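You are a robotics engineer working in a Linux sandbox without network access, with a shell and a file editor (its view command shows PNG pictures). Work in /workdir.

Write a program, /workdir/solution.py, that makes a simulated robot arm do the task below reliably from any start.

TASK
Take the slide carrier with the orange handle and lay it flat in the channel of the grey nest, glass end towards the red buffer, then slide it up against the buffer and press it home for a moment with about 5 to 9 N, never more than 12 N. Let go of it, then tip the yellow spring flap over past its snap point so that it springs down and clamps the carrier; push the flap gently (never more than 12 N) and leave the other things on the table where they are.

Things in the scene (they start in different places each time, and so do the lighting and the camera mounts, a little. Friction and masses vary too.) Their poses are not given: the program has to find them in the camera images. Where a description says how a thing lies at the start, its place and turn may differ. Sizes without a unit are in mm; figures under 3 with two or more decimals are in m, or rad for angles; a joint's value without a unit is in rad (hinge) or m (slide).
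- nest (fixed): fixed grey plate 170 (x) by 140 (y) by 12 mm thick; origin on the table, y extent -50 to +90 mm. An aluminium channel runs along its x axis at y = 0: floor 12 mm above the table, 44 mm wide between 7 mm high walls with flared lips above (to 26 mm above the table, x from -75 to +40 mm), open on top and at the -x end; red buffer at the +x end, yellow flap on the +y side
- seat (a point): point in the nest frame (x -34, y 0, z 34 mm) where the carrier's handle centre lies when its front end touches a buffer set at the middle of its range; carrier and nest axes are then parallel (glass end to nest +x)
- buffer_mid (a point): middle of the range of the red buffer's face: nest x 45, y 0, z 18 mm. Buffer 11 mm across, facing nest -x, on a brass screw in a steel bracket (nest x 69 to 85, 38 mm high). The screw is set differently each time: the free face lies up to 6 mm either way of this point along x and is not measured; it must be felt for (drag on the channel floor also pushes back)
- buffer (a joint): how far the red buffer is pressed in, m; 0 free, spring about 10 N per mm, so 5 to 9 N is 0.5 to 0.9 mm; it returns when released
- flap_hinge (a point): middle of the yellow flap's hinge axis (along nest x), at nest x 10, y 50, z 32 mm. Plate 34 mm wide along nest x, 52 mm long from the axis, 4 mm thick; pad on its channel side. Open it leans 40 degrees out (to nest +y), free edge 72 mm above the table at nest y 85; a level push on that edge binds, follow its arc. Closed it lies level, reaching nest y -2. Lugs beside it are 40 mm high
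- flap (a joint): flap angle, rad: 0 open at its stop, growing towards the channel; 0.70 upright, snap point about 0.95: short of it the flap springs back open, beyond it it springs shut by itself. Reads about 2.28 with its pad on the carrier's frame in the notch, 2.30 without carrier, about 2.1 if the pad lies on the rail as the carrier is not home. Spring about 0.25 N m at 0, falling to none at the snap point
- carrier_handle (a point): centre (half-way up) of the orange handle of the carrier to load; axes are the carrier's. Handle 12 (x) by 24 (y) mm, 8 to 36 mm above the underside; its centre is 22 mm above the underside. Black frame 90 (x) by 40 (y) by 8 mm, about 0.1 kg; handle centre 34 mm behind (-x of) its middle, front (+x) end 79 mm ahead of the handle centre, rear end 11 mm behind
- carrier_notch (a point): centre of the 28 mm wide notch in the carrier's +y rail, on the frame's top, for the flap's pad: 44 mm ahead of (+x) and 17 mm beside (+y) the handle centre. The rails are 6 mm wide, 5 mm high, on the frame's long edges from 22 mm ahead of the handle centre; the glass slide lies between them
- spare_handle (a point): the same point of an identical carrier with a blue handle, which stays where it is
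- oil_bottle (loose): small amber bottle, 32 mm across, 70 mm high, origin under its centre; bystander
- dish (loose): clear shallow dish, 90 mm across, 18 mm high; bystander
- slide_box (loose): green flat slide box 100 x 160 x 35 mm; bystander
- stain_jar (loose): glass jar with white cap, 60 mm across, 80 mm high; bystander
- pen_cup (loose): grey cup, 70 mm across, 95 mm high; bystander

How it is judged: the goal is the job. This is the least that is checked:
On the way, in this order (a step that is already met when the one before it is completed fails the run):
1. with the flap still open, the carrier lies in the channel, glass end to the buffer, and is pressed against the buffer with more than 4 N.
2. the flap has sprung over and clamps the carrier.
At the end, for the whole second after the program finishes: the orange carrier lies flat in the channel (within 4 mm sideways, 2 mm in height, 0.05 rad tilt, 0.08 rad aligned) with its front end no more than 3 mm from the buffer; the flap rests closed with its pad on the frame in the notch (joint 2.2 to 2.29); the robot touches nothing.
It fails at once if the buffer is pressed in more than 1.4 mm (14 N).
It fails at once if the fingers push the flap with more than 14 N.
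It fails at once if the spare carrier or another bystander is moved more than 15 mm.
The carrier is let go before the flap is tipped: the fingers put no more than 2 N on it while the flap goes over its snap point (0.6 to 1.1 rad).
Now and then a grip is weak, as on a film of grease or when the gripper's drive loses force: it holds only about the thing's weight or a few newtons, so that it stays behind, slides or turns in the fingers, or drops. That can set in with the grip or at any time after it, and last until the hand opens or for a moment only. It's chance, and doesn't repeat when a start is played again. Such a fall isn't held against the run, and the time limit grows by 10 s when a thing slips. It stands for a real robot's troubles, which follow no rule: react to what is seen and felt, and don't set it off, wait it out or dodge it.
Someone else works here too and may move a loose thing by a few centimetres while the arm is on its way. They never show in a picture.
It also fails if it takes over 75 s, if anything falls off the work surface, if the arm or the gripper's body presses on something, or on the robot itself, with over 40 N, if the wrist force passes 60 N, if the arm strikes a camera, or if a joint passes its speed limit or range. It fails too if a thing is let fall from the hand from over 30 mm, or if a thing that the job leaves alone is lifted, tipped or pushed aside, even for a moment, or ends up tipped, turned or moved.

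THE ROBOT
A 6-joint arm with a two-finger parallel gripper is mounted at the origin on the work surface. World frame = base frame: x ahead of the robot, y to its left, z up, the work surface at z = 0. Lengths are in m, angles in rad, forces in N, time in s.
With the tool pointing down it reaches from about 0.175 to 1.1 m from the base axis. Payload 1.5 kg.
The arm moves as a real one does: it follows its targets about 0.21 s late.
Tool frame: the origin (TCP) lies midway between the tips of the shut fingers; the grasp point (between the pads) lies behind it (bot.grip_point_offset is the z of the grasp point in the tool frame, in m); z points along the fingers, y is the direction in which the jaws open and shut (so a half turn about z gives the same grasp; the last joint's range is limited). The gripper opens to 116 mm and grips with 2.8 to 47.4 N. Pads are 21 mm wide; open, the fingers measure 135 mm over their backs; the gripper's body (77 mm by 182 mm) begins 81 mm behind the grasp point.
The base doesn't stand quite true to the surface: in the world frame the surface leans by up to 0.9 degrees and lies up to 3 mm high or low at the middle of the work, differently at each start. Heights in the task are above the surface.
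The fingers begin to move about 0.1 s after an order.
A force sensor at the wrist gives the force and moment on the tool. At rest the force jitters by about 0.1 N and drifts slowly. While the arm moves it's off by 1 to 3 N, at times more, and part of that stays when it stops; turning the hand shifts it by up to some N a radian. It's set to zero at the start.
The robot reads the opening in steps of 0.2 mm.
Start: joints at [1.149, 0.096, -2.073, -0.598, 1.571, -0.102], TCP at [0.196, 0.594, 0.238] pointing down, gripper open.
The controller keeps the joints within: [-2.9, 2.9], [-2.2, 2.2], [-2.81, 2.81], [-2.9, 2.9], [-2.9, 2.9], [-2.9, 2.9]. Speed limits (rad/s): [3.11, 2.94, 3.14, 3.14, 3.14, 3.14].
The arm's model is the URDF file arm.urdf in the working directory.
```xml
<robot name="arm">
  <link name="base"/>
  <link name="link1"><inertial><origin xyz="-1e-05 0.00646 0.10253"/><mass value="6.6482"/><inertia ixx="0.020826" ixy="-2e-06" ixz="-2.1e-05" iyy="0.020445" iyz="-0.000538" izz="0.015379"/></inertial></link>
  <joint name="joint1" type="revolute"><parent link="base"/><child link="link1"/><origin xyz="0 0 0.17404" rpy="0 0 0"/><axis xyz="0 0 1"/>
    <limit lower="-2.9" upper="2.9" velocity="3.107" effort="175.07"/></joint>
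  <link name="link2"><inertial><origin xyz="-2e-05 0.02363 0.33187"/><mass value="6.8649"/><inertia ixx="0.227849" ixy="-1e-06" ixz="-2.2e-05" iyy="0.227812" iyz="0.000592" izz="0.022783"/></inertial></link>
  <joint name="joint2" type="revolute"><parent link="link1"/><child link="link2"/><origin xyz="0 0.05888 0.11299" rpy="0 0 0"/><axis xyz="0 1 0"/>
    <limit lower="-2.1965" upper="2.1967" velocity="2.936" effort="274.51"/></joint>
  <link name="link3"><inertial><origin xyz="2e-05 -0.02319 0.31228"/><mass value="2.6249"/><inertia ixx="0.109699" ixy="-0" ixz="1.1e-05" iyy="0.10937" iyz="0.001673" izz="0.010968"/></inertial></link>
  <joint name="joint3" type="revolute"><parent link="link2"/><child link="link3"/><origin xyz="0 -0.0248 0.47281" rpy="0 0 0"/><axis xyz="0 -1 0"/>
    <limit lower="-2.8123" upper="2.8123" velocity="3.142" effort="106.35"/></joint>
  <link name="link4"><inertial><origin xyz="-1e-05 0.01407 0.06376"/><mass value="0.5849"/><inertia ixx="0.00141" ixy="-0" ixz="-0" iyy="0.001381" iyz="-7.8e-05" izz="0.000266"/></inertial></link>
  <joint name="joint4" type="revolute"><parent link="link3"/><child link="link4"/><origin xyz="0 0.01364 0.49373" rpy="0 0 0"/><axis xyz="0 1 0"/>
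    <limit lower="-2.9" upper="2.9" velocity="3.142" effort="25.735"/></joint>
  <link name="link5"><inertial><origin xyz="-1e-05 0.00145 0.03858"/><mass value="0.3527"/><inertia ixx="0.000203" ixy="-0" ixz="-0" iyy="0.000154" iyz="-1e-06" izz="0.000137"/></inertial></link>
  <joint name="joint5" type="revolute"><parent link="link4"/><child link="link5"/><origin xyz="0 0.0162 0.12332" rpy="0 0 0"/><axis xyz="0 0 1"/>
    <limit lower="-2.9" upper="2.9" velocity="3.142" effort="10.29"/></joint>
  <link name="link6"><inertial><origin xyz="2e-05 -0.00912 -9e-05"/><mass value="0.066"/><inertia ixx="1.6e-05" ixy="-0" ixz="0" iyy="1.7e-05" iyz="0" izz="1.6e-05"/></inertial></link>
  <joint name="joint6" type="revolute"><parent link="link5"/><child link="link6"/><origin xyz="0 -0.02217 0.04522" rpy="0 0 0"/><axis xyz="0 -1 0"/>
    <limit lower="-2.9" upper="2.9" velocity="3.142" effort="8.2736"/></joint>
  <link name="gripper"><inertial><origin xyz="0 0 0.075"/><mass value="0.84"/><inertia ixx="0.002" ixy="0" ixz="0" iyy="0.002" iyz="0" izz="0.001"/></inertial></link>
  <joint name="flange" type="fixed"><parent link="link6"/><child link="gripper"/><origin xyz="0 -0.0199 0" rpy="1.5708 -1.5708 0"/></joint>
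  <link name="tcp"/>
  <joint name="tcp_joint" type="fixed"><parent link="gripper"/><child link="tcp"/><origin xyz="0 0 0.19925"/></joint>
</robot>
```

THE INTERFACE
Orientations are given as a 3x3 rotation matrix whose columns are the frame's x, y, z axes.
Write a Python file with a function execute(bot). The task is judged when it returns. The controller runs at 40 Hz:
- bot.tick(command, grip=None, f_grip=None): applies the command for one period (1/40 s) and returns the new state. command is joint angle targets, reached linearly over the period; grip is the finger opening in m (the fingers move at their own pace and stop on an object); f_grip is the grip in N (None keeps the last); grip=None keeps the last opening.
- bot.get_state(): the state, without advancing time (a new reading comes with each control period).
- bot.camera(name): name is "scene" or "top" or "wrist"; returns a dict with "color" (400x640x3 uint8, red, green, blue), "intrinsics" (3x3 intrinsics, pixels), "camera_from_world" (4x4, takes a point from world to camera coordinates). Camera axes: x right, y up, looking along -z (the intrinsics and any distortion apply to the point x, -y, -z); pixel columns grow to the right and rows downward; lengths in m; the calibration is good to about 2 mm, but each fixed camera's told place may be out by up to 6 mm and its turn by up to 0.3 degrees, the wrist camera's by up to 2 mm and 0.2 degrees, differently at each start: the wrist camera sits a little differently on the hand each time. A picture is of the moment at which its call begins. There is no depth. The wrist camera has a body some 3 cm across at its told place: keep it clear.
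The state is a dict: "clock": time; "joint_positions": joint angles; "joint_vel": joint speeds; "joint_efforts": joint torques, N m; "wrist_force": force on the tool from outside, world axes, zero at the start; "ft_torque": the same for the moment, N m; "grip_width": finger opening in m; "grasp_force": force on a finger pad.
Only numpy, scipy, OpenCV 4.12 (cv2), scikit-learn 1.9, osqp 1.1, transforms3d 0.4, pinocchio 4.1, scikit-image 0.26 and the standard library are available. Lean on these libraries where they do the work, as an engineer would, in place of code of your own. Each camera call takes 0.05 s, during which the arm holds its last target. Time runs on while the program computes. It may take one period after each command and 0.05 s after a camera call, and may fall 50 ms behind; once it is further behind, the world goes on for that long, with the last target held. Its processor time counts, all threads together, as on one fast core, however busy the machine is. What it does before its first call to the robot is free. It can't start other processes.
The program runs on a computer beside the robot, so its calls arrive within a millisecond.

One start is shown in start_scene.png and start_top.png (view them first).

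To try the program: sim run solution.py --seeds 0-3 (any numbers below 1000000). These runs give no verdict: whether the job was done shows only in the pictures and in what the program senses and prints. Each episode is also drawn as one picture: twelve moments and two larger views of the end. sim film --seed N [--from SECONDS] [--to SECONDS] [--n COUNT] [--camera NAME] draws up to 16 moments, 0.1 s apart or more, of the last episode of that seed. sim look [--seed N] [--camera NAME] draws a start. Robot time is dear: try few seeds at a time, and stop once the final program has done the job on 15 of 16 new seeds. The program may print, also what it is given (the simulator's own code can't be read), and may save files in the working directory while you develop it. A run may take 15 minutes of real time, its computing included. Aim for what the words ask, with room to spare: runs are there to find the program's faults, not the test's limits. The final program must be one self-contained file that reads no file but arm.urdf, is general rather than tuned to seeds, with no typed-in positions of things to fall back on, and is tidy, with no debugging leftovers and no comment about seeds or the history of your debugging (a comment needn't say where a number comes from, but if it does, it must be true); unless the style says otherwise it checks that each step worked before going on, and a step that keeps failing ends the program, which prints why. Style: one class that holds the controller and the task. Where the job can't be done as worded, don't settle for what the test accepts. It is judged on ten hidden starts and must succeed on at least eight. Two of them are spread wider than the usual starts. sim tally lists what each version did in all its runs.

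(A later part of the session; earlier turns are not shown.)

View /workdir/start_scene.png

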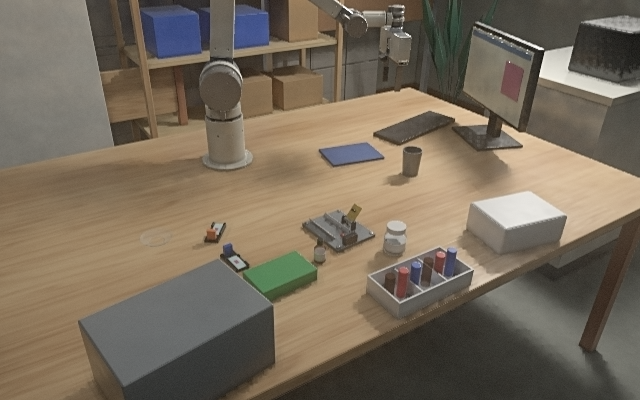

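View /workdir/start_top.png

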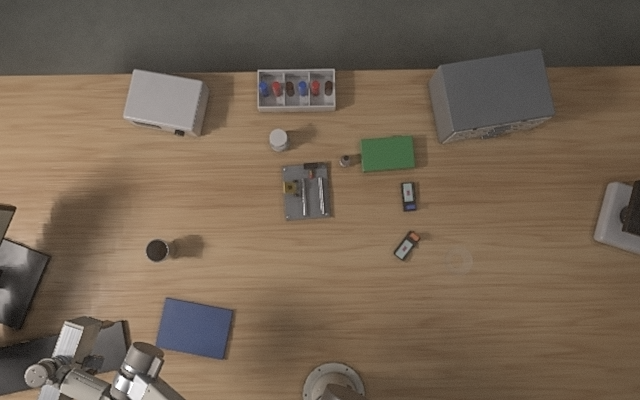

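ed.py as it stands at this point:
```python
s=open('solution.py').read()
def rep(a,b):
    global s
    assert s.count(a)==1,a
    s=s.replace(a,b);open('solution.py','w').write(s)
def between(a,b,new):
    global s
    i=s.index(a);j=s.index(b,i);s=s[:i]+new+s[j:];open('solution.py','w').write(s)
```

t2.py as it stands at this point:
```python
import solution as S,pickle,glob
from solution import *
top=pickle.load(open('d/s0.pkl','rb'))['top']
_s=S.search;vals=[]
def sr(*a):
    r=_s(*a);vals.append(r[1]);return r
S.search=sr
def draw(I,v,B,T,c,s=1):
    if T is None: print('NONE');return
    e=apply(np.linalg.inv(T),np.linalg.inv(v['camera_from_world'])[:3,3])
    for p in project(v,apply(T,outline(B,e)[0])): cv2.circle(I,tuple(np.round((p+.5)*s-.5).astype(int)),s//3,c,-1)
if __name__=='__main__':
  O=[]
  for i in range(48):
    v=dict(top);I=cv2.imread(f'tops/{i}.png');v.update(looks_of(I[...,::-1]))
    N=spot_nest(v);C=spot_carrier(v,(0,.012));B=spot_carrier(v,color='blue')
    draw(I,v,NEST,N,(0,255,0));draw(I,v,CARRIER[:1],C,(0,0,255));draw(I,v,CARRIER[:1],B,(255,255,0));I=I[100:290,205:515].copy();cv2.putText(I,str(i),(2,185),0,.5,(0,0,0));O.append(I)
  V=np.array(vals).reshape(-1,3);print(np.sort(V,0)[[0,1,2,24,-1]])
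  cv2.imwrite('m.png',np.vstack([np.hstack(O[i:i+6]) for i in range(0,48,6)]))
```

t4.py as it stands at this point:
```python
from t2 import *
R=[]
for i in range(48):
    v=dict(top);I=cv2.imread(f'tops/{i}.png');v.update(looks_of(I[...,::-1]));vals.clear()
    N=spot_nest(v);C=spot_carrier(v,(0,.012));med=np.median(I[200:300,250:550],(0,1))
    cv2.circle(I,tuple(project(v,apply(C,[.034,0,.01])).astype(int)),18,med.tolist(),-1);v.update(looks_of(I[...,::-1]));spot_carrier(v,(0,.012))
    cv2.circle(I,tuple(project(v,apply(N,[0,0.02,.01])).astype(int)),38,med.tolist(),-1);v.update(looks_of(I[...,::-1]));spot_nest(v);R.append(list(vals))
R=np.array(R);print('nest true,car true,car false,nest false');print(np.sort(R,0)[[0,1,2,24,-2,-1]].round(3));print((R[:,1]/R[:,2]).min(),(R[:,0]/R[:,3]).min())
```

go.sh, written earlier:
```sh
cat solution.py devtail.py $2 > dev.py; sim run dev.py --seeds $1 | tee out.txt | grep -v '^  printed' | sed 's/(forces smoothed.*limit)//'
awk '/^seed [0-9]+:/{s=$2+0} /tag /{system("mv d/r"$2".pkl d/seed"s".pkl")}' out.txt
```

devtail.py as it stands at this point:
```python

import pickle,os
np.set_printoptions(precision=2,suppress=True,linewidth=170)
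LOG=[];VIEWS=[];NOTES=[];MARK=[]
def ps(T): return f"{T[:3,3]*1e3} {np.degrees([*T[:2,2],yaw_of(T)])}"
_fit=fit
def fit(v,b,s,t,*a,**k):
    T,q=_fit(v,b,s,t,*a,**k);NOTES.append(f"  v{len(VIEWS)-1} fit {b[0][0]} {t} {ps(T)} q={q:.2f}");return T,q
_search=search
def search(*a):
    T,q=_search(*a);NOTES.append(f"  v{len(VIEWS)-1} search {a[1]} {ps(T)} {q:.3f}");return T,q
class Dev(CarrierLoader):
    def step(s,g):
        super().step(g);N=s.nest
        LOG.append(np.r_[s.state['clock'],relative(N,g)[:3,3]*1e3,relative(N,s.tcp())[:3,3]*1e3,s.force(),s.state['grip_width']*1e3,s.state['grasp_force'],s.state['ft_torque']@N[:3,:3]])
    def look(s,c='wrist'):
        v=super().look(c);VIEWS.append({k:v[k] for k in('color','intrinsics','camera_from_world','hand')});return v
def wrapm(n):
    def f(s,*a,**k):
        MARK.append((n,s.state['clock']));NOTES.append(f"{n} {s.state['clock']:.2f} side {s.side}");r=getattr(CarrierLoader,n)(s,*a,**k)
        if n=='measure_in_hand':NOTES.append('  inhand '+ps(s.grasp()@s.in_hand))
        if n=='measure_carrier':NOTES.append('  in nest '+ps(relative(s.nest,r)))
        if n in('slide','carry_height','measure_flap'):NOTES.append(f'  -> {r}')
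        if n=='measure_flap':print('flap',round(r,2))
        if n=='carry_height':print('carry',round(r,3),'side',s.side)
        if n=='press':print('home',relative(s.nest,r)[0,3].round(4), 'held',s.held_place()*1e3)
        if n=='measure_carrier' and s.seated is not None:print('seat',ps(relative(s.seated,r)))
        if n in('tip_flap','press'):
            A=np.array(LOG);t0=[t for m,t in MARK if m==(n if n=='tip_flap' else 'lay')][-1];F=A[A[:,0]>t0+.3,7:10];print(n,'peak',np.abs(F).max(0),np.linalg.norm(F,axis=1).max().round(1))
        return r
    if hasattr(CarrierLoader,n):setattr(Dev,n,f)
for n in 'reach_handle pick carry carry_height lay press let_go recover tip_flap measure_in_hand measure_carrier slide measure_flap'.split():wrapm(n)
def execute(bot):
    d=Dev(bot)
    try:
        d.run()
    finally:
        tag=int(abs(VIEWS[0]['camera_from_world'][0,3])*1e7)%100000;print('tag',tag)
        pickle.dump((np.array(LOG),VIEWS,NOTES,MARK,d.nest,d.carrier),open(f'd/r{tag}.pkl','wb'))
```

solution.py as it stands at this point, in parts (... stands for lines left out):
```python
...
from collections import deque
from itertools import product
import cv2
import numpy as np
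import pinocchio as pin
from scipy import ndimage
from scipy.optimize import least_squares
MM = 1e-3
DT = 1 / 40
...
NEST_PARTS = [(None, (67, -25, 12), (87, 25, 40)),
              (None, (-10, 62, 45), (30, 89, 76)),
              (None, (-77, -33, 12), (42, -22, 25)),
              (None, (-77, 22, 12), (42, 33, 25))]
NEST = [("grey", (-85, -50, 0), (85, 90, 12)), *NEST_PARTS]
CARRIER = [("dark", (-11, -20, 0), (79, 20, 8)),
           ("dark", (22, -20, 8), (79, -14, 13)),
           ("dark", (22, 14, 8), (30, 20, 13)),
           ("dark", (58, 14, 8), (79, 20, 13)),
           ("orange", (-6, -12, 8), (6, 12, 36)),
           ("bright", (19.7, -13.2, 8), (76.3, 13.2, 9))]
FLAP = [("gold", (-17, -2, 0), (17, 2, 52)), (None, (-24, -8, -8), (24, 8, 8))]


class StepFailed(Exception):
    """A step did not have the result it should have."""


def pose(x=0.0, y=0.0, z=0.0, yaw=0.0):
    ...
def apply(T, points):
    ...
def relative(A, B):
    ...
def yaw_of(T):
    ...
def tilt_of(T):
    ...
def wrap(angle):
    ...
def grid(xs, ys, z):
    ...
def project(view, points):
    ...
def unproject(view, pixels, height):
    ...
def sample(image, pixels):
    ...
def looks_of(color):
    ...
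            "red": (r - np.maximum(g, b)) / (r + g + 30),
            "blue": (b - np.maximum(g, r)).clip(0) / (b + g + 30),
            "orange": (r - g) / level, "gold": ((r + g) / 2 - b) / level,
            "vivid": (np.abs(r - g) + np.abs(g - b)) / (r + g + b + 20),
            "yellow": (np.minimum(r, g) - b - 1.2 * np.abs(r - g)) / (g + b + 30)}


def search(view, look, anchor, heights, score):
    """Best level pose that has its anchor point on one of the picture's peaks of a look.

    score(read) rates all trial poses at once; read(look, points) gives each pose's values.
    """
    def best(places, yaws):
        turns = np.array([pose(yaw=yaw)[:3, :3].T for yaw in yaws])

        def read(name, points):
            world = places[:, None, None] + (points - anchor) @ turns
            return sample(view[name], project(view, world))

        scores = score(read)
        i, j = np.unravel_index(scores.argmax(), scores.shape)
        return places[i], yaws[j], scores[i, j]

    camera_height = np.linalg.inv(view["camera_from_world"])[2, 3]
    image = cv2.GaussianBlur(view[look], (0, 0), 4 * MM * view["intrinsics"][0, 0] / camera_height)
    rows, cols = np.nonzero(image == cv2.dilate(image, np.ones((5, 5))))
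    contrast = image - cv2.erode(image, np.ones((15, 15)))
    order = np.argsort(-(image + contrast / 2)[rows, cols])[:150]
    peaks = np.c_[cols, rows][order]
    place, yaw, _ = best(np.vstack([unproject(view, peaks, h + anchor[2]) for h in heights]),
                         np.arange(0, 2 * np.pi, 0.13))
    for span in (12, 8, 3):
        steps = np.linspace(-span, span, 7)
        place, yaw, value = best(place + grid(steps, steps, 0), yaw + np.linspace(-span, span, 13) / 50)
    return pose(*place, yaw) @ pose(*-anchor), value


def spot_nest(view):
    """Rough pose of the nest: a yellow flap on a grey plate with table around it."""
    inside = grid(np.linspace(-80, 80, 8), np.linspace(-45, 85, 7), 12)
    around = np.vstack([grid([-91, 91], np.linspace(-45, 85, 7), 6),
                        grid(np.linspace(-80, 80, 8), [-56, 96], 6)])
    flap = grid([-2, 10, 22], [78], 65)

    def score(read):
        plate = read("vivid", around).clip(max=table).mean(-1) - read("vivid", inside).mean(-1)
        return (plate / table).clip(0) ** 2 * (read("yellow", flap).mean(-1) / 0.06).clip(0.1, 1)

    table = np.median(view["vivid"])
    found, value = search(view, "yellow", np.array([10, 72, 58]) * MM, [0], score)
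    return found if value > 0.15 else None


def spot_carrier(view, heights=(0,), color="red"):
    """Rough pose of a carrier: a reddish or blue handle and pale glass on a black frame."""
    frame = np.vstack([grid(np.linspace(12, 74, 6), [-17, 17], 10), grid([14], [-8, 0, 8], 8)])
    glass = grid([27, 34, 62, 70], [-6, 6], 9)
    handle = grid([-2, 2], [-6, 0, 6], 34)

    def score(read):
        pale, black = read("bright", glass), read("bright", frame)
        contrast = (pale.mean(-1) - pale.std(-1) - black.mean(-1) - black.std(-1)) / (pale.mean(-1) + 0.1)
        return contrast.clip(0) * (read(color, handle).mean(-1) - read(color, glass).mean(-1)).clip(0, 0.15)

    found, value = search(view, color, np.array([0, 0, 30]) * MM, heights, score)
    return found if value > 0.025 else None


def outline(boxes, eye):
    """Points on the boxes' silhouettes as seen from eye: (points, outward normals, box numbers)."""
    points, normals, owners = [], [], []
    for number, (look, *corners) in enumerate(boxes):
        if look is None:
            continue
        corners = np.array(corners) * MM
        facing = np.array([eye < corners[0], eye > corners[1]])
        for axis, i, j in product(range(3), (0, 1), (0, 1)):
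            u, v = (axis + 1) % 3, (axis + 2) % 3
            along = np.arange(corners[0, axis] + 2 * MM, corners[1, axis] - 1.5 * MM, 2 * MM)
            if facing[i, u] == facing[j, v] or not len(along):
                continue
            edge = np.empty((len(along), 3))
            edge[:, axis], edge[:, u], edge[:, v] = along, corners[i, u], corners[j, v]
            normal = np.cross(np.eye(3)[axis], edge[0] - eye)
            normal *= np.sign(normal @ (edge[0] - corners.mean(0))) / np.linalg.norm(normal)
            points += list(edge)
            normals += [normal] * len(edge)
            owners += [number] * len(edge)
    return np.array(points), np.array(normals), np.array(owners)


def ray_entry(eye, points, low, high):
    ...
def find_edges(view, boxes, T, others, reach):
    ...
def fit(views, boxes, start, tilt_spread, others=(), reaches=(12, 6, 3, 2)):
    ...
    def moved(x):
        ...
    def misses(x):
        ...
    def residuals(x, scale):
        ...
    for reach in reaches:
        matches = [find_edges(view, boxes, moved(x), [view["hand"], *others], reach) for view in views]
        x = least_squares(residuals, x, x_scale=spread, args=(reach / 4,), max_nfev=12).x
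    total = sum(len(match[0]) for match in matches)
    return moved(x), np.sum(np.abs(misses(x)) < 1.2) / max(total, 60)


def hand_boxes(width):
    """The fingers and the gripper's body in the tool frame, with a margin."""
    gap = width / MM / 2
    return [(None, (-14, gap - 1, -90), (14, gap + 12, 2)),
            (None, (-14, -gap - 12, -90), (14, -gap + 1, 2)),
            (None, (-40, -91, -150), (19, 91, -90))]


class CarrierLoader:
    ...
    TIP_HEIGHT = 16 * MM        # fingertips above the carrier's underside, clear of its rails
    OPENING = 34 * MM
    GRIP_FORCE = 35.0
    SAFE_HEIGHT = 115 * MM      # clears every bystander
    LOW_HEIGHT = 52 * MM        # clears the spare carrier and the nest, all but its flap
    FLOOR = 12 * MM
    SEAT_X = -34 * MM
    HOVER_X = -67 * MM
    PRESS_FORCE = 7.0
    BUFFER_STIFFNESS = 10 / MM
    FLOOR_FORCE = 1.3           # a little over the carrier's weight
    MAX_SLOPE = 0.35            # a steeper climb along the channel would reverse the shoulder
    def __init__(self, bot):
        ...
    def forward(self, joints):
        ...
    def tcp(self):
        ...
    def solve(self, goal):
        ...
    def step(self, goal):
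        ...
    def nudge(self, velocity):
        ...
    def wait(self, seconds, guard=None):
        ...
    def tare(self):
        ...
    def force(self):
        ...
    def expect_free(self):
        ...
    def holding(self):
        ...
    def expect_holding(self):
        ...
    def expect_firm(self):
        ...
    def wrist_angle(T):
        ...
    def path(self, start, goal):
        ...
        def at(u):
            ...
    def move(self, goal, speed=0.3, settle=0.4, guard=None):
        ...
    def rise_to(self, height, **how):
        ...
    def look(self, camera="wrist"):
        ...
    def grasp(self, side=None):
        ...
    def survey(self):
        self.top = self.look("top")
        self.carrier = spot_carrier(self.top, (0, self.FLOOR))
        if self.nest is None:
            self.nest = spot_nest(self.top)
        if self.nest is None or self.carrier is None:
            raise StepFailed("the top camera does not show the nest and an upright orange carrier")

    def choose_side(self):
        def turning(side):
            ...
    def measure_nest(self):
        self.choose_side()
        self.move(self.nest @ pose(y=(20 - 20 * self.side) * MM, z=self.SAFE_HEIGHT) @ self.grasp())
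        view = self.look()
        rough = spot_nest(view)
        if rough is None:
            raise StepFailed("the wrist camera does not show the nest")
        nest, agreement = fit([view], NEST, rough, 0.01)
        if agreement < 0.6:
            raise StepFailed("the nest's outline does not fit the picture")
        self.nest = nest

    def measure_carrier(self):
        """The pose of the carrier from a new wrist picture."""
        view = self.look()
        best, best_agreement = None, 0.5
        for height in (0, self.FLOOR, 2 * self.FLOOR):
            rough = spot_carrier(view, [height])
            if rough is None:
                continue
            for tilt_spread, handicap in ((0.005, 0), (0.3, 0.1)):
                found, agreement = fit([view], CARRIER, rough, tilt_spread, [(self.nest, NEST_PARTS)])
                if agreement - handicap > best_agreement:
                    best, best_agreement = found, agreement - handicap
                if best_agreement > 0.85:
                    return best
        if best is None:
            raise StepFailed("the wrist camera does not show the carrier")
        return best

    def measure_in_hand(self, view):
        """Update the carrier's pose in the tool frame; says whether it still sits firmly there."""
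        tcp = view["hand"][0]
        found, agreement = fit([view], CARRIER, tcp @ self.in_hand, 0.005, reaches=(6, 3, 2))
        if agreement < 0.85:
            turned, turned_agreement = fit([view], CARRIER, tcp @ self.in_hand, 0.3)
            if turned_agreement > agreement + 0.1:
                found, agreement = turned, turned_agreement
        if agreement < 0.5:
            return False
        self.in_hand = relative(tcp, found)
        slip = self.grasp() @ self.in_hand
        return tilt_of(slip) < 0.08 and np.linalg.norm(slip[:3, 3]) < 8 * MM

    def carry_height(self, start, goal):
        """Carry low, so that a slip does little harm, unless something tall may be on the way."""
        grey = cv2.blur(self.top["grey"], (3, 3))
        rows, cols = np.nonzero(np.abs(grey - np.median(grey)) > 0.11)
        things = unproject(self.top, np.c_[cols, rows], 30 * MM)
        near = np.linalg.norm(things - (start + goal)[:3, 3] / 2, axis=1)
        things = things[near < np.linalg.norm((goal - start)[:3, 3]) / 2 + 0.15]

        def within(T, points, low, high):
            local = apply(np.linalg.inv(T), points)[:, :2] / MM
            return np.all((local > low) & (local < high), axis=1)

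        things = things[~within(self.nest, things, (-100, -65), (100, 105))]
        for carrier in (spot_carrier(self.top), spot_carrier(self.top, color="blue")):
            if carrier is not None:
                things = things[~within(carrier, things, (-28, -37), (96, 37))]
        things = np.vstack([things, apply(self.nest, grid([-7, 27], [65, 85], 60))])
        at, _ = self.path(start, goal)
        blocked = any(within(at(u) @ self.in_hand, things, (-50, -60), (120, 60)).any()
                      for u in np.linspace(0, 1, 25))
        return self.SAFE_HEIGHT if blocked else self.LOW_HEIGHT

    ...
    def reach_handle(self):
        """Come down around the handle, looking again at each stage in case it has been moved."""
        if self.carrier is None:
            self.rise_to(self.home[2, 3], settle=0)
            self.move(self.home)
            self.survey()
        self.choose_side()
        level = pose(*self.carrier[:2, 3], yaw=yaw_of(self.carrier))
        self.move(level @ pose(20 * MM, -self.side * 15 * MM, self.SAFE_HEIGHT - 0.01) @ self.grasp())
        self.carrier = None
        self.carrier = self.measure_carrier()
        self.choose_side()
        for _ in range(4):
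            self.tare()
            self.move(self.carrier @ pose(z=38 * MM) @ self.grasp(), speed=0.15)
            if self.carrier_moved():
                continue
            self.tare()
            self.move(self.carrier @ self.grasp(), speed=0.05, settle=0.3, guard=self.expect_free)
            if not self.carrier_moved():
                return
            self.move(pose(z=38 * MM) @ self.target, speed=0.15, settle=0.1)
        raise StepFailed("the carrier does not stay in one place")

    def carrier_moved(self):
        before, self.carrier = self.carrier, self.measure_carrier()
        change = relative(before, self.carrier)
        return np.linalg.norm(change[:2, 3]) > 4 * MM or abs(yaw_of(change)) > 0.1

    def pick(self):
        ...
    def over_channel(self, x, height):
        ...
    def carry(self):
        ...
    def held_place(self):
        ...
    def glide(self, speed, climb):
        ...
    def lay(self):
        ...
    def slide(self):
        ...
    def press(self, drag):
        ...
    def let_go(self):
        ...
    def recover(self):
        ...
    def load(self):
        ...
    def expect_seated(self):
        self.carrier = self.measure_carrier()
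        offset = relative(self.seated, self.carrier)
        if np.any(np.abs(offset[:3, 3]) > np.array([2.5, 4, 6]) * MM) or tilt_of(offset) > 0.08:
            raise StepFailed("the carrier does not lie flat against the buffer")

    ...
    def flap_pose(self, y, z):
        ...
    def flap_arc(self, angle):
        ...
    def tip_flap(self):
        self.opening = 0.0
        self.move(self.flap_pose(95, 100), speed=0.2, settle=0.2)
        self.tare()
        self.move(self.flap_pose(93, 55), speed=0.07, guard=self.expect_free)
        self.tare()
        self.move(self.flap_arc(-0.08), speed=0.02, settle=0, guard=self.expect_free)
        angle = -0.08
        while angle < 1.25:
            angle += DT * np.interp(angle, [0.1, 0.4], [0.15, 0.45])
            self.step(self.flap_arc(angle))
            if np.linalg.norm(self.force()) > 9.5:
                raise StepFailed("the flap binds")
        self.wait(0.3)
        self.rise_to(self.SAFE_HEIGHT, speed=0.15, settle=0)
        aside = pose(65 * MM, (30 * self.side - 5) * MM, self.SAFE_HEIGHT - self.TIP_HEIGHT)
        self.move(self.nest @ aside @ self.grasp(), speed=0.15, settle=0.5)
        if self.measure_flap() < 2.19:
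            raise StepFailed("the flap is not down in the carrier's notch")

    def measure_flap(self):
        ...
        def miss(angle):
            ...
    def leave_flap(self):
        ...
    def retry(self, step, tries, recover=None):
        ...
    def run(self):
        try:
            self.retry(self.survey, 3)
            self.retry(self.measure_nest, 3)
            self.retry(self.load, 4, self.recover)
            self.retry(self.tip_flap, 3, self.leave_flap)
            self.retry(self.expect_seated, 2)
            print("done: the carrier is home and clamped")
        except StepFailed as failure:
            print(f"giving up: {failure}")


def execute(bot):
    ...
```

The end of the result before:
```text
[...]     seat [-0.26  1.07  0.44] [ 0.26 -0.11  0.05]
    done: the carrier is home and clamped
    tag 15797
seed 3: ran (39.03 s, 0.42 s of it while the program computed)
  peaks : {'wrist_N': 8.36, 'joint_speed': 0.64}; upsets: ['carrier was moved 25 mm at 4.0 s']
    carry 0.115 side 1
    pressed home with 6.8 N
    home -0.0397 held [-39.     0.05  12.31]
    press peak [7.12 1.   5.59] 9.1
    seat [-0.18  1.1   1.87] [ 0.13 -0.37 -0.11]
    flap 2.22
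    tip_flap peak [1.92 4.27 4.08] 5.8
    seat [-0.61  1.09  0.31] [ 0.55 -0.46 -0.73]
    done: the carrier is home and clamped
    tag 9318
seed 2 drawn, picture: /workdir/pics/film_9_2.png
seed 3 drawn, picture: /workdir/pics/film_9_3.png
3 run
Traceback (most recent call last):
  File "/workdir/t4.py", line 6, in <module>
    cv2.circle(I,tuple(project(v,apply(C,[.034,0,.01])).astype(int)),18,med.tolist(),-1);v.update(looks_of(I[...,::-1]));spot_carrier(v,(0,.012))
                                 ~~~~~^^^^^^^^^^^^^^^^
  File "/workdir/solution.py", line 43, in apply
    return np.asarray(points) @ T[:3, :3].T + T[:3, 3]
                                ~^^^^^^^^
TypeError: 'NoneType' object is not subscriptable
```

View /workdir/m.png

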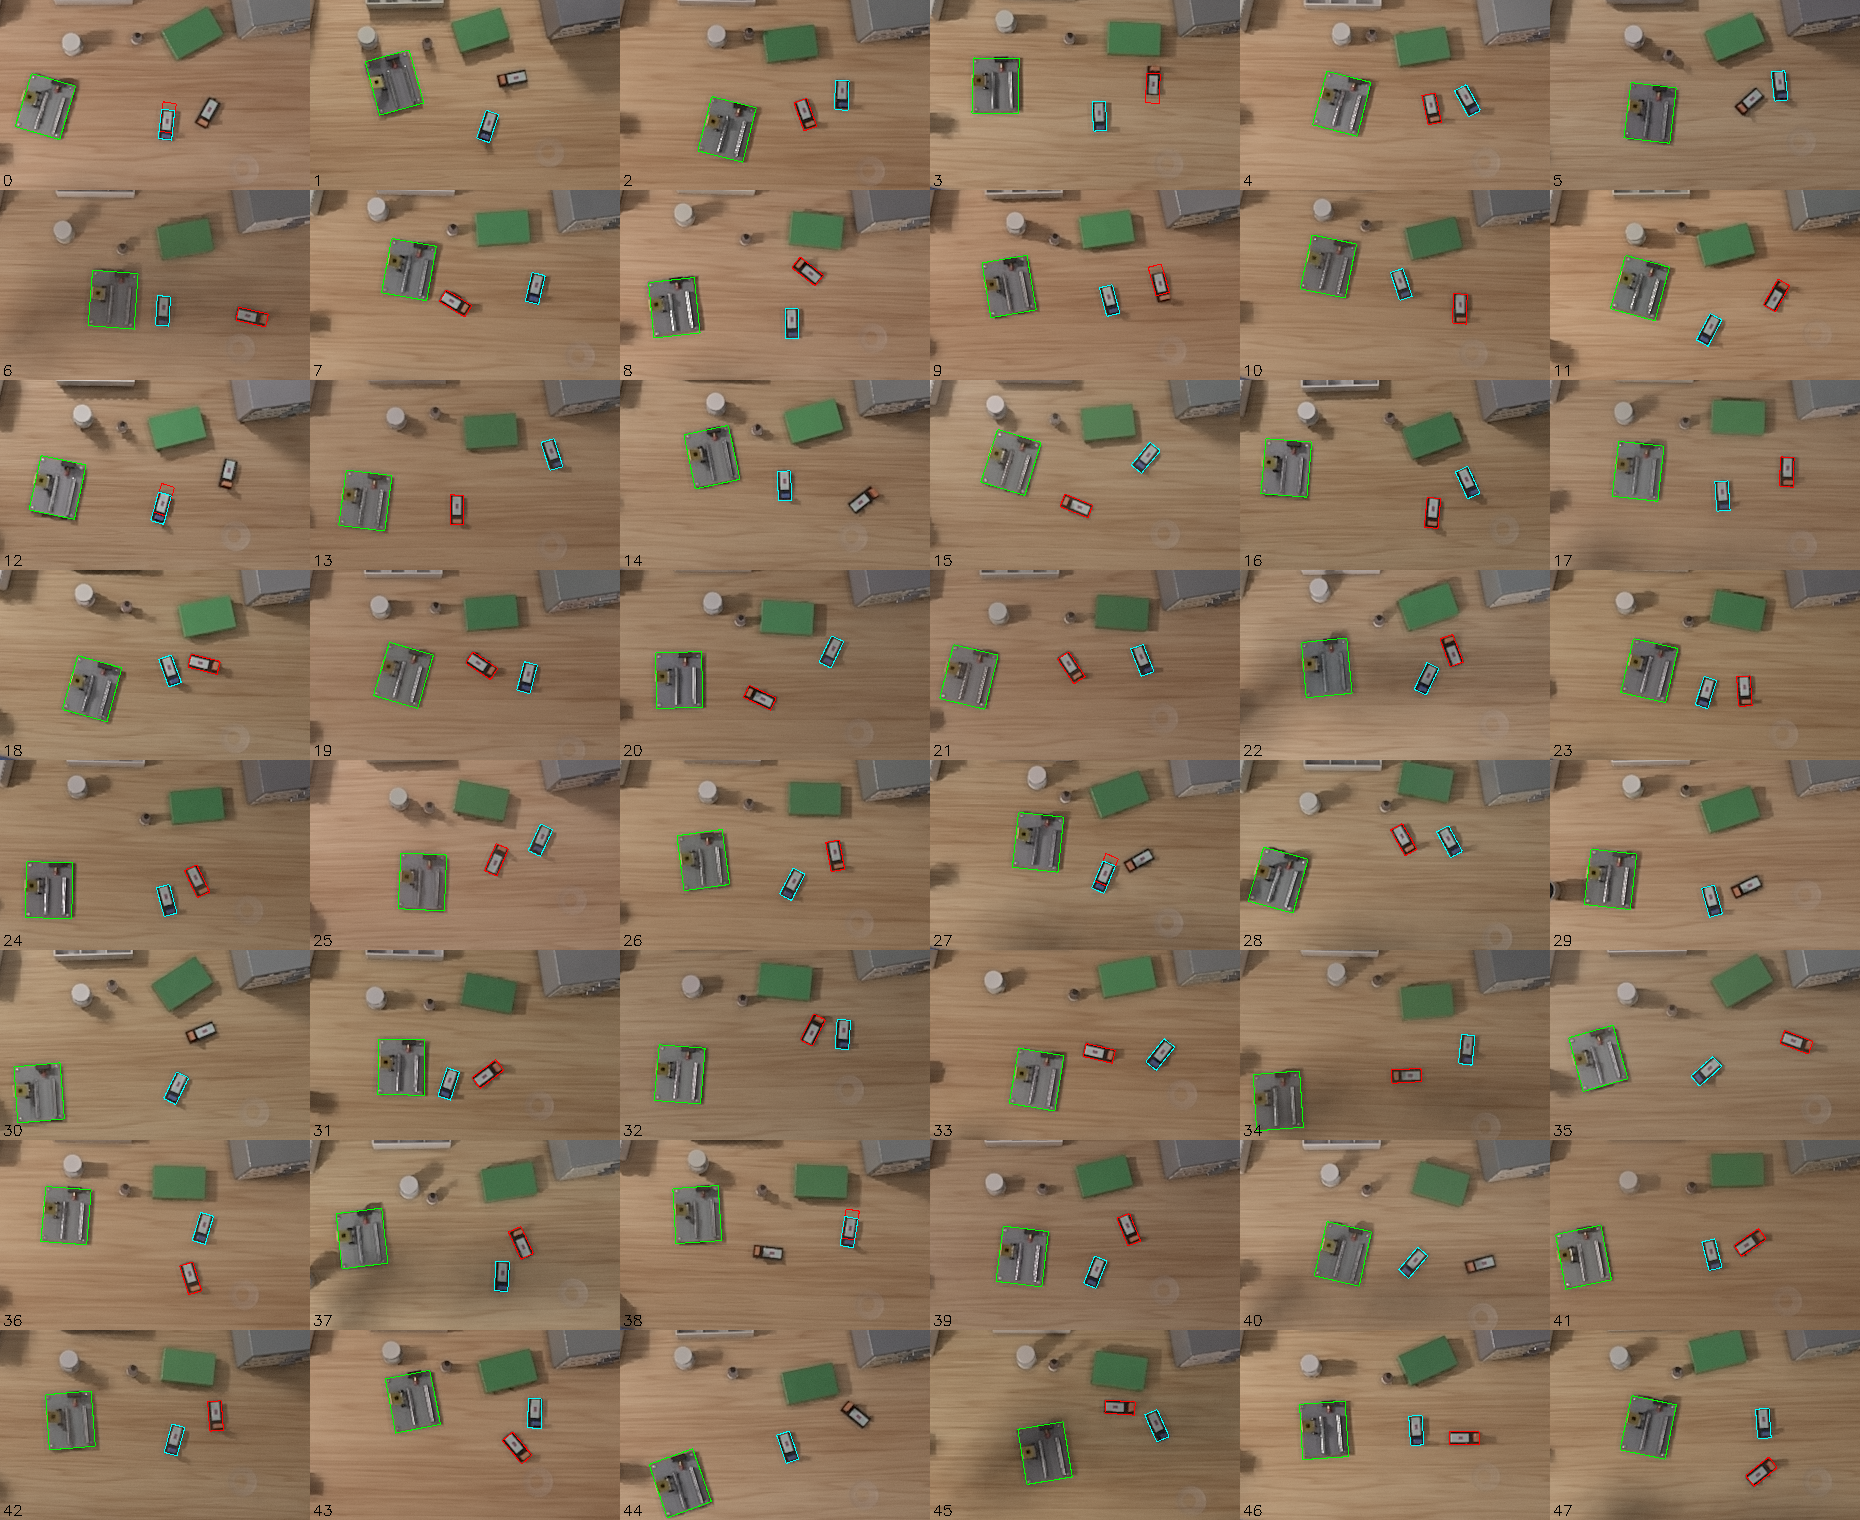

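```bash
cd /workdir; python - <<'E'
from ed import *
between("    def best(places, yaws):","def spot_nest",'''    def rate(places, yaws):
        turns = np.array([pose(yaw=yaw)[:3, :3].T for yaw in yaws])
        return score(lambda name, points: sample(
            view[name], project(view, places[:, None, None] + (points - anchor) @ turns)))

    def refine(place, yaw):
        for span in (9, 5, 2):
            steps = np.linspace(-span, span, 5)
            places, yaws = place + grid(steps, steps, 0), yaw + np.linspace(-span, span, 7) / 45
            scores = rate(places, yaws)
            i, j = np.unravel_index(scores.argmax(), scores.shape)
            place, yaw = places[i], yaws[j]
        return pose(*place, yaw) @ pose(*-anchor), scores.max()

    camera_height = np.linalg.inv(view["camera_from_world"])[2, 3]
    image = cv2.GaussianBlur(view[look], (0, 0), 4 * MM * view["intrinsics"][0, 0] / camera_height)
    rows, cols = np.nonzero(image == cv2.dilate(image, np.ones((5, 5))))
    contrast = image - cv2.erode(image, np.ones((15, 15)))
    peaks = np.c_[cols, rows][np.argsort(-(image + contrast / 3)[rows, cols])[:100]]
    places, yaws = unproject(view, peaks, height + anchor[2]), np.arange(0, 2 * np.pi, 0.13)
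    scores = rate(places, yaws)
    return max((refine(places[i], yaws[scores[i].argmax()]) for i in np.argsort(-scores.max(1))[:12]),
               key=lambda found: found[1])


''')
rep("def search(view, look, anchor, heights, score)","def search(view, look, anchor, height, score)")
rep("* MM, [0], score)","* MM, 0, score)")
between("def spot_carrier","def outline",'''def spot_carrier(view, height=0.0, color="red"):
    """Rough pose of a carrier: pale glass on a black frame, its handle redder or bluer than the table."""
    frame = np.vstack([grid(np.linspace(0, 74, 7), [-17, 17], 10), grid([14], [-8, 0, 8], 8)])
    glass = grid([27, 34, 62, 70], [-6, 6], 9)
    handle = grid([-2, 2], [-6, 0, 6], 34)
    table = np.median(view[color][::4, ::4])

    def score(read):
        pale, black = read("bright", glass), read("bright", frame)
        contrast = pale.mean(-1) - black.mean(-1) - (pale.std(-1) + black.std(-1)) / 2
        form = (contrast / (pale.mean(-1) + 0.1) + 0.3).clip(0) ** 3
        return form * ((read(color, handle).mean(-1) - table) / 0.05).clip(0, 1)

    found, value = search(view, color, np.array([0, 0, 30]) * MM, height, score)
    return found if value > 0.12 else None


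''')
rep("spot_carrier(self.top, (0, self.FLOOR))","spot_carrier(self.top)")
rep("spot_carrier(view, [height])","spot_carrier(view, height)")
E
sed -i 's/,(0,.012))/)/g' t2.py t4.py; python t2.py; python t4.py
cat > t5.py <<'E'
from t2 import *
import time
for s in (0,2,3):
  L,V,N,M,nest,car=pickle.load(open(f'd/seed{s}.pkl','rb'));vals.clear()
  for v in V:
    v.update(looks_of(v['color']));t=time.process_time();spot_carrier(v);t=time.process_time()-t
  spot_nest(V[1]);print(np.round(vals,2),t)
E
python t5.py
```

View /workdir/m.png

```text
[[0.19911017 0.45044592 0.47798645]
 [0.269586   0.47546682 0.50001067]
 [0.33312398 0.48816773 0.5062487 ]
 [0.4306941  0.6769003  0.65567756]
 [0.5359965  0.88437116 0.82031786]]
nest true,car true,car false,nest false
[[0.199 0.45  0.061 0.007]
 [0.27  0.475 0.067 0.008]
 [0.333 0.488 0.069 0.008]
 [0.431 0.677 0.099 0.02 ]
 [0.523 0.836 0.148 0.064]
 [0.536 0.884 0.19  0.069]]
3.6644444 6.4267197
[0.75 0.05 0.5  0.49 0.35 0.42 0.37 0.55 0.21 0.59] 0.045969337999999915
[0.72 0.08 0.52 0.48 0.37 0.42 0.38 0.49 0.24 0.24 0.66] 0.041276956000000364
[0.58 0.08 0.58 0.53 0.38 0.58 0.38 0.53 0.21 0.21 0.7 ] 0.04369445700000041
```

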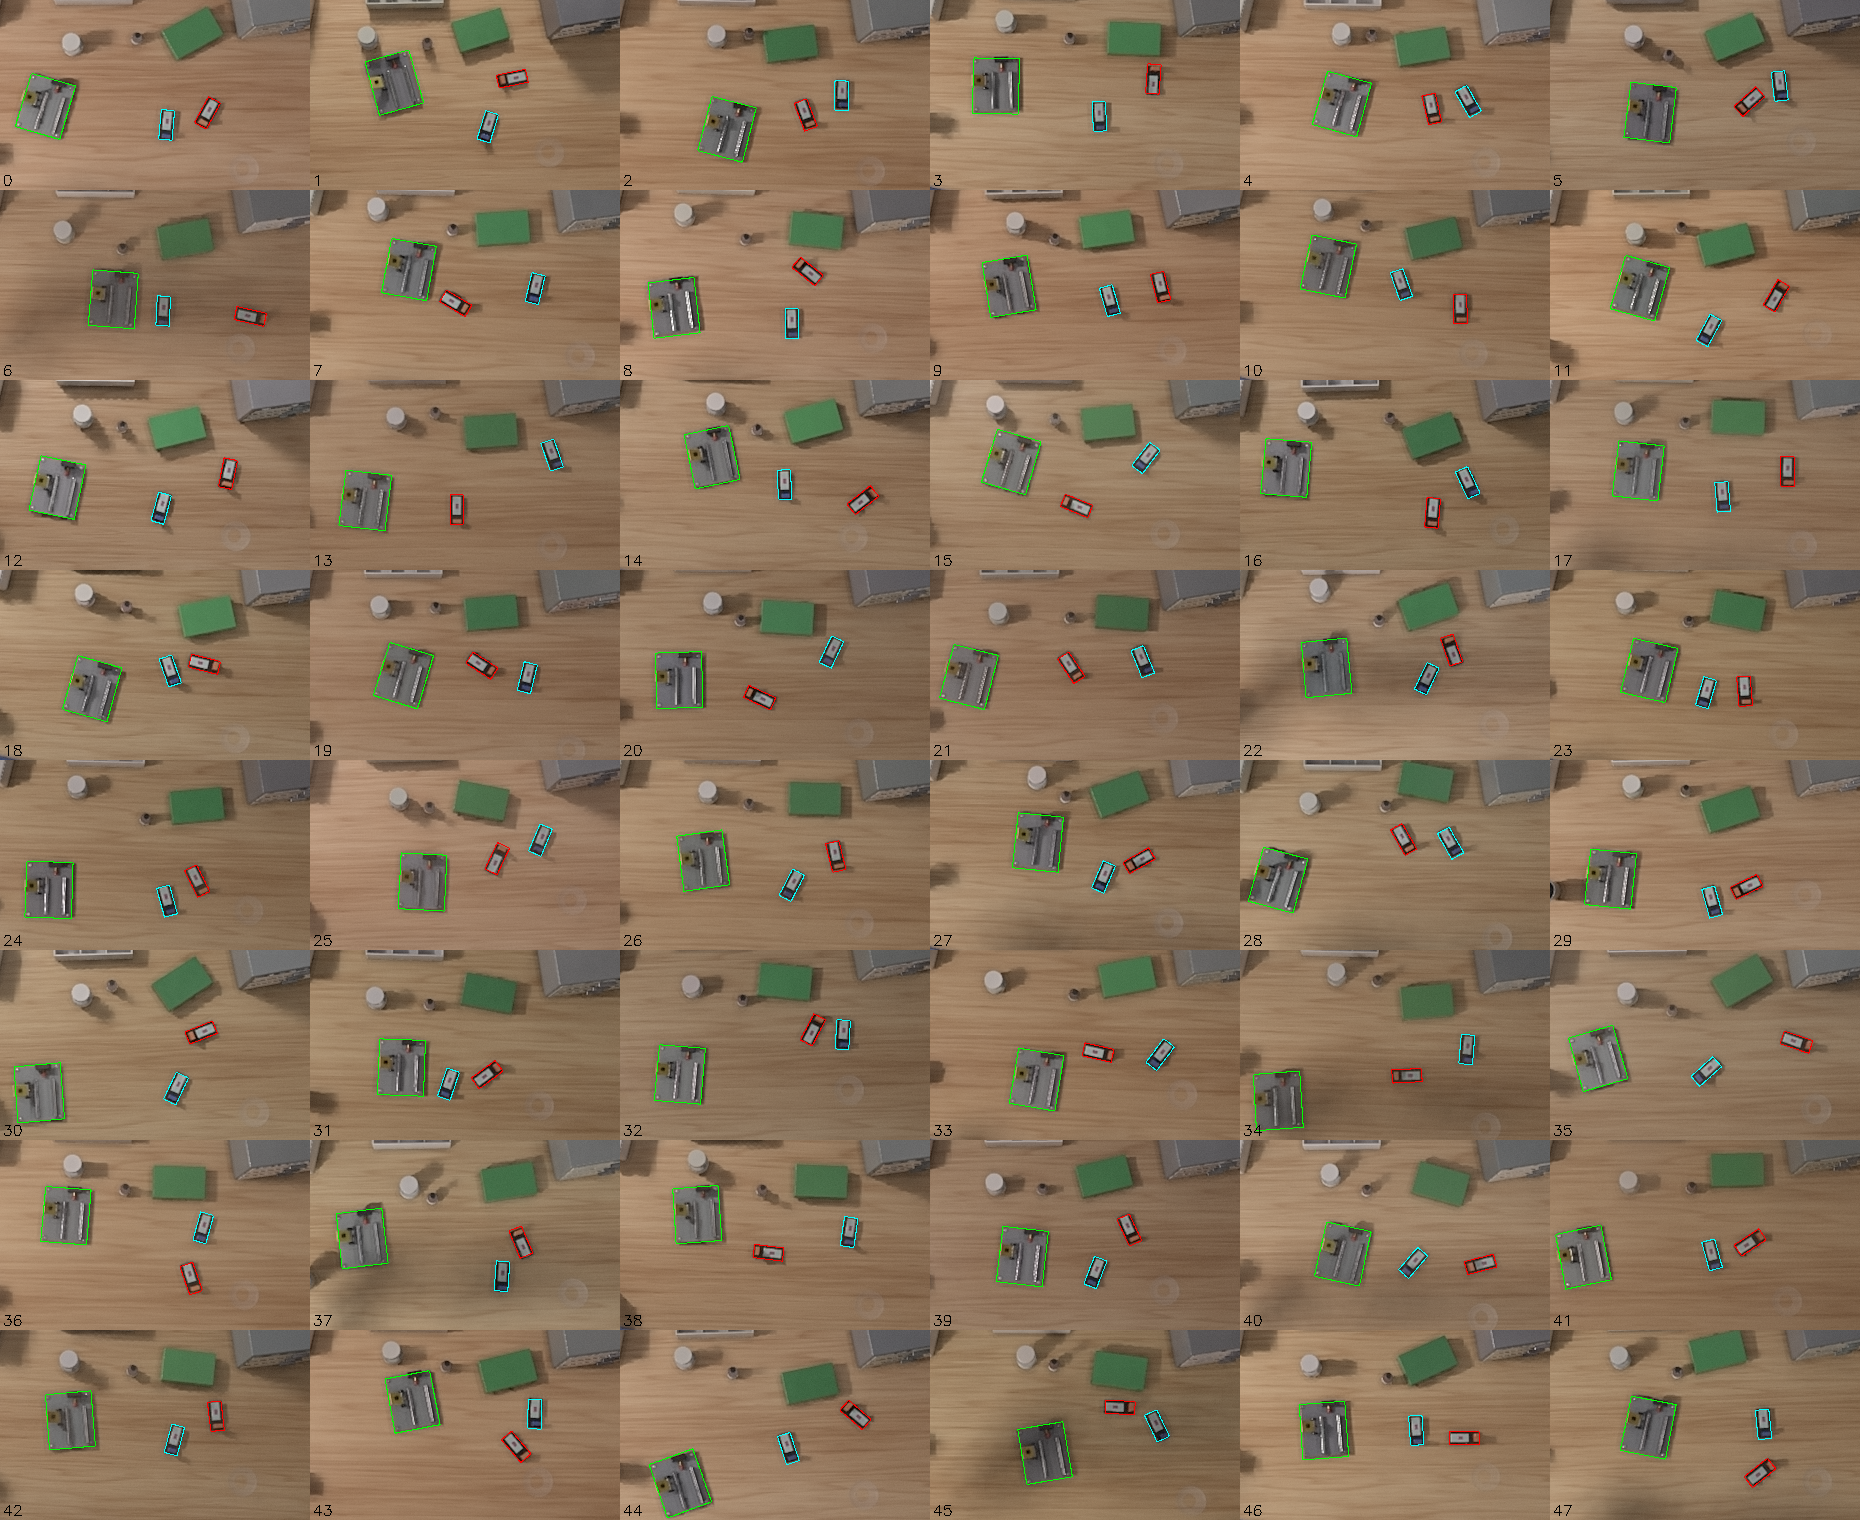

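```bash
cd /workdir; python - <<'E'
from ed import *
rep("value > 0.12 else","value > 0.17 else");rep("value > 0.15 else","value > 0.09 else")
rep('(-17, -2, 0), (17, 2, 52)','(-17, 1.5, 0), (17, 2, 52)')
between("    def measure_carrier","    def measure_in_hand",'''    def measure_carrier(self, expected=None):
        """The pose of the carrier from a new wrist picture: lying level if that fits, or tilted."""
        view = self.look()

        def starts():
            yield expected
            for height in (0, self.FLOOR, 2 * self.FLOOR):
                yield spot_carrier(view, height)

        best, best_agreement = None, 0.5
        for start in starts():
            if start is None:
                continue
            for tilt_spread, handicap in ((0.005, 0), (0.3, 0.1)):
                found, agreement = fit(view, CARRIER, start, tilt_spread, [(self.nest, NEST_PARTS)])
                if agreement - handicap > best_agreement:
                    best, best_agreement = found, agreement - handicap
                if best_agreement > 0.85:
                    return best
        if best is None:
            raise StepFailed("the wrist camera does not show the carrier")
        return best

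''')
rep("self.carrier, self.measure_carrier()","self.carrier, self.measure_carrier(self.carrier)")
rep("        self.carrier = self.measure_carrier()\n        offset","        self.carrier = self.measure_carrier(self.seated)\n        offset")
between("def fit(","def hand_boxes",'''def fit(view, boxes, start, tilt_spread, others=(), reaches=(12, 6, 3, 2)):
    """Refine a model's pose in a wrist view. Returns it and the share of the outline that agrees."""
    def moved(x):
        T = start.copy()
        T[:3, :3] = pin.exp3(x[3:]) @ start[:3, :3]
        T[:3, 3] += x[:3]
        return T

    def misses(x):
        return ((project(view, apply(moved(x), points)) - found) * across).sum(1)[clear]

    def residuals(x, scale):
        miss = misses(x) / scale
        return np.r_[scale * np.sign(miss) * np.sqrt(np.log1p(miss ** 2)), x / spread]

    spread = np.array([0.03, 0.03, 0.01, tilt_spread, tilt_spread, 0.3])
    x = np.zeros(6)
    for reach in reaches:
        points, found, across, clear = find_edges(view, boxes, moved(x), [view["hand"], *others], reach)
        x = least_squares(residuals, x, x_scale=spread, args=(reach / 4,), max_nfev=12).x
    return moved(x), np.sum(np.abs(misses(x)) < 1.2) / max(len(points), 60)


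''')
rep('''        if self.measure_flap() < 2.19:
            raise StepFailed("the flap is not down in the carrier's notch")
''','''        if self.measure_flap() == 0:
            raise StepFailed("the flap did not spring shut")

    def expect_clamped(self):
        if self.measure_flap() < 2.19:
            raise StepFailed("the flap is not down in the carrier's notch")
        self.expect_seated()
''')
rep("self.retry(self.expect_seated, 2)","self.retry(self.expect_clamped, 2)")
import ed
open('solution.py','w').write(ed.s.replace("fit([view],","fit(view,"))
E
sed -i 's/    if hasattr(CarrierLoader,n)/    f.__name__=n\n&/' devtail.py; bash go.sh 1,14,25,32,44
```

```text
seed 1: ran (37.59 s, 0.97 s of it while the program computed)
  peaks : {'wrist_N': 7.55, 'joint_speed': 0.42}
    carry 0.115 side 1
    pressed home with 6.8 N
    home -0.0363 held [-35.59   0.04  13.07]
    press peak [7.06 0.85 3.87] 8.0
    seat [0.12 0.9  2.36] [ 0.16  0.1  -0.18]
    flap 2.3
    tip_flap peak [2.07 4.16 3.99] 5.8
    flap 2.32
    seat [-1.38 -0.58 -0.82] [0.06 1.02 0.08]
    done: the carrier is home and clamped
    tag 43969
seed 14: ran (43.08 s, 0.88 s of it while the program computed)
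  peaks : {'wrist_N': 7.67, 'joint_speed': 0.53}
    carry 0.052 side 1
    pressed home with 6.3 N
    home -0.0322 held [-31.54   0.09  10.85]
    press peak [6.61 0.71 4.94] 8.2
    seat [0.02 1.05 0.17] [-0.23  0.07 -0.16]
    flap 2.26
    tip_flap peak [1.32 4.28 4.22] 5.8
    flap 2.26
    seat [-0.53  1.17 -0.18] [ 0.06  0.04 -0.53]
    done: the carrier is home and clamped
    tag 643
seed 25: ran (38.66 s, 0.96 s of it while the program computed)
  peaks : {'wrist_N': 8.07, 'joint_speed': 0.57}
    carry 0.052 side 1
    pressed home with 6.9 N
    home -0.0396 held [-38.92   0.02  11.38]
    press peak [7.02 0.75 5.12] 8.7
    seat [0.05 0.95 0.16] [-0.03  0.06 -0.18]
    flap 2.28
    tip_flap peak [1.41 4.15 4.28] 5.9
    flap 2.28
    seat [-0.98  0.53 -1.03] [ 0.11  0.01 -0.2 ]
    done: the carrier is home and clamped
    tag 75885
seed 32: ran (41.01 s, 0.63 s of it while the program computed)
  peaks : {'wrist_N': 7.46, 'joint_speed': 0.52}
    carry 0.052 side 1
    pressed home with 6.6 N
    home -0.0318 held [-31.19  -0.15  11.26]
    press peak [6.79 0.6  4.6 ] 8.2
    seat [-0.13  1.08  0.76] [-0.11  0.06 -0.03]
    flap 2.26
    tip_flap peak [1.38 4.05 4.24] 5.8
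    flap 2.26
    seat [-0.45  1.66  0.66] [ 0.07  0.03 -0.13]
    done: the carrier is home and clamped
    tag 61530
seed 44: ran (37.77 s, 0.67 s of it while the program computed)
  peaks : {'wrist_N': 8.47, 'joint_speed': 0.46}
    carry 0.115 side 1
    pressed home with 6.8 N
    home -0.0379 held [-37.25   0.06  11.72]
    press peak [7.21 0.7  6.16] 9.5
    seat [0.1  0.73 0.97] [ 0.05 -0.78  0.12]
    flap 2.26
    tip_flap peak [1.63 4.02 4.02] 5.8
    flap 2.26
    seat [-0.28 -0.58  1.39] [ 1.09  3.5  -2.45]
    done: the carrier is home and clamped
    tag 44704
seed 1 drawn, picture: /workdir/pics/film_14_1.png
seed 14 drawn, picture: /workdir/pics/film_14_14.png
seed 25 drawn, picture: /workdir/pics/film_14_25.png
seed 32 drawn, picture: /workdir/pics/film_14_32.png
seed 44 drawn, picture: /workdir/pics/film_14_44.png
5 run
```

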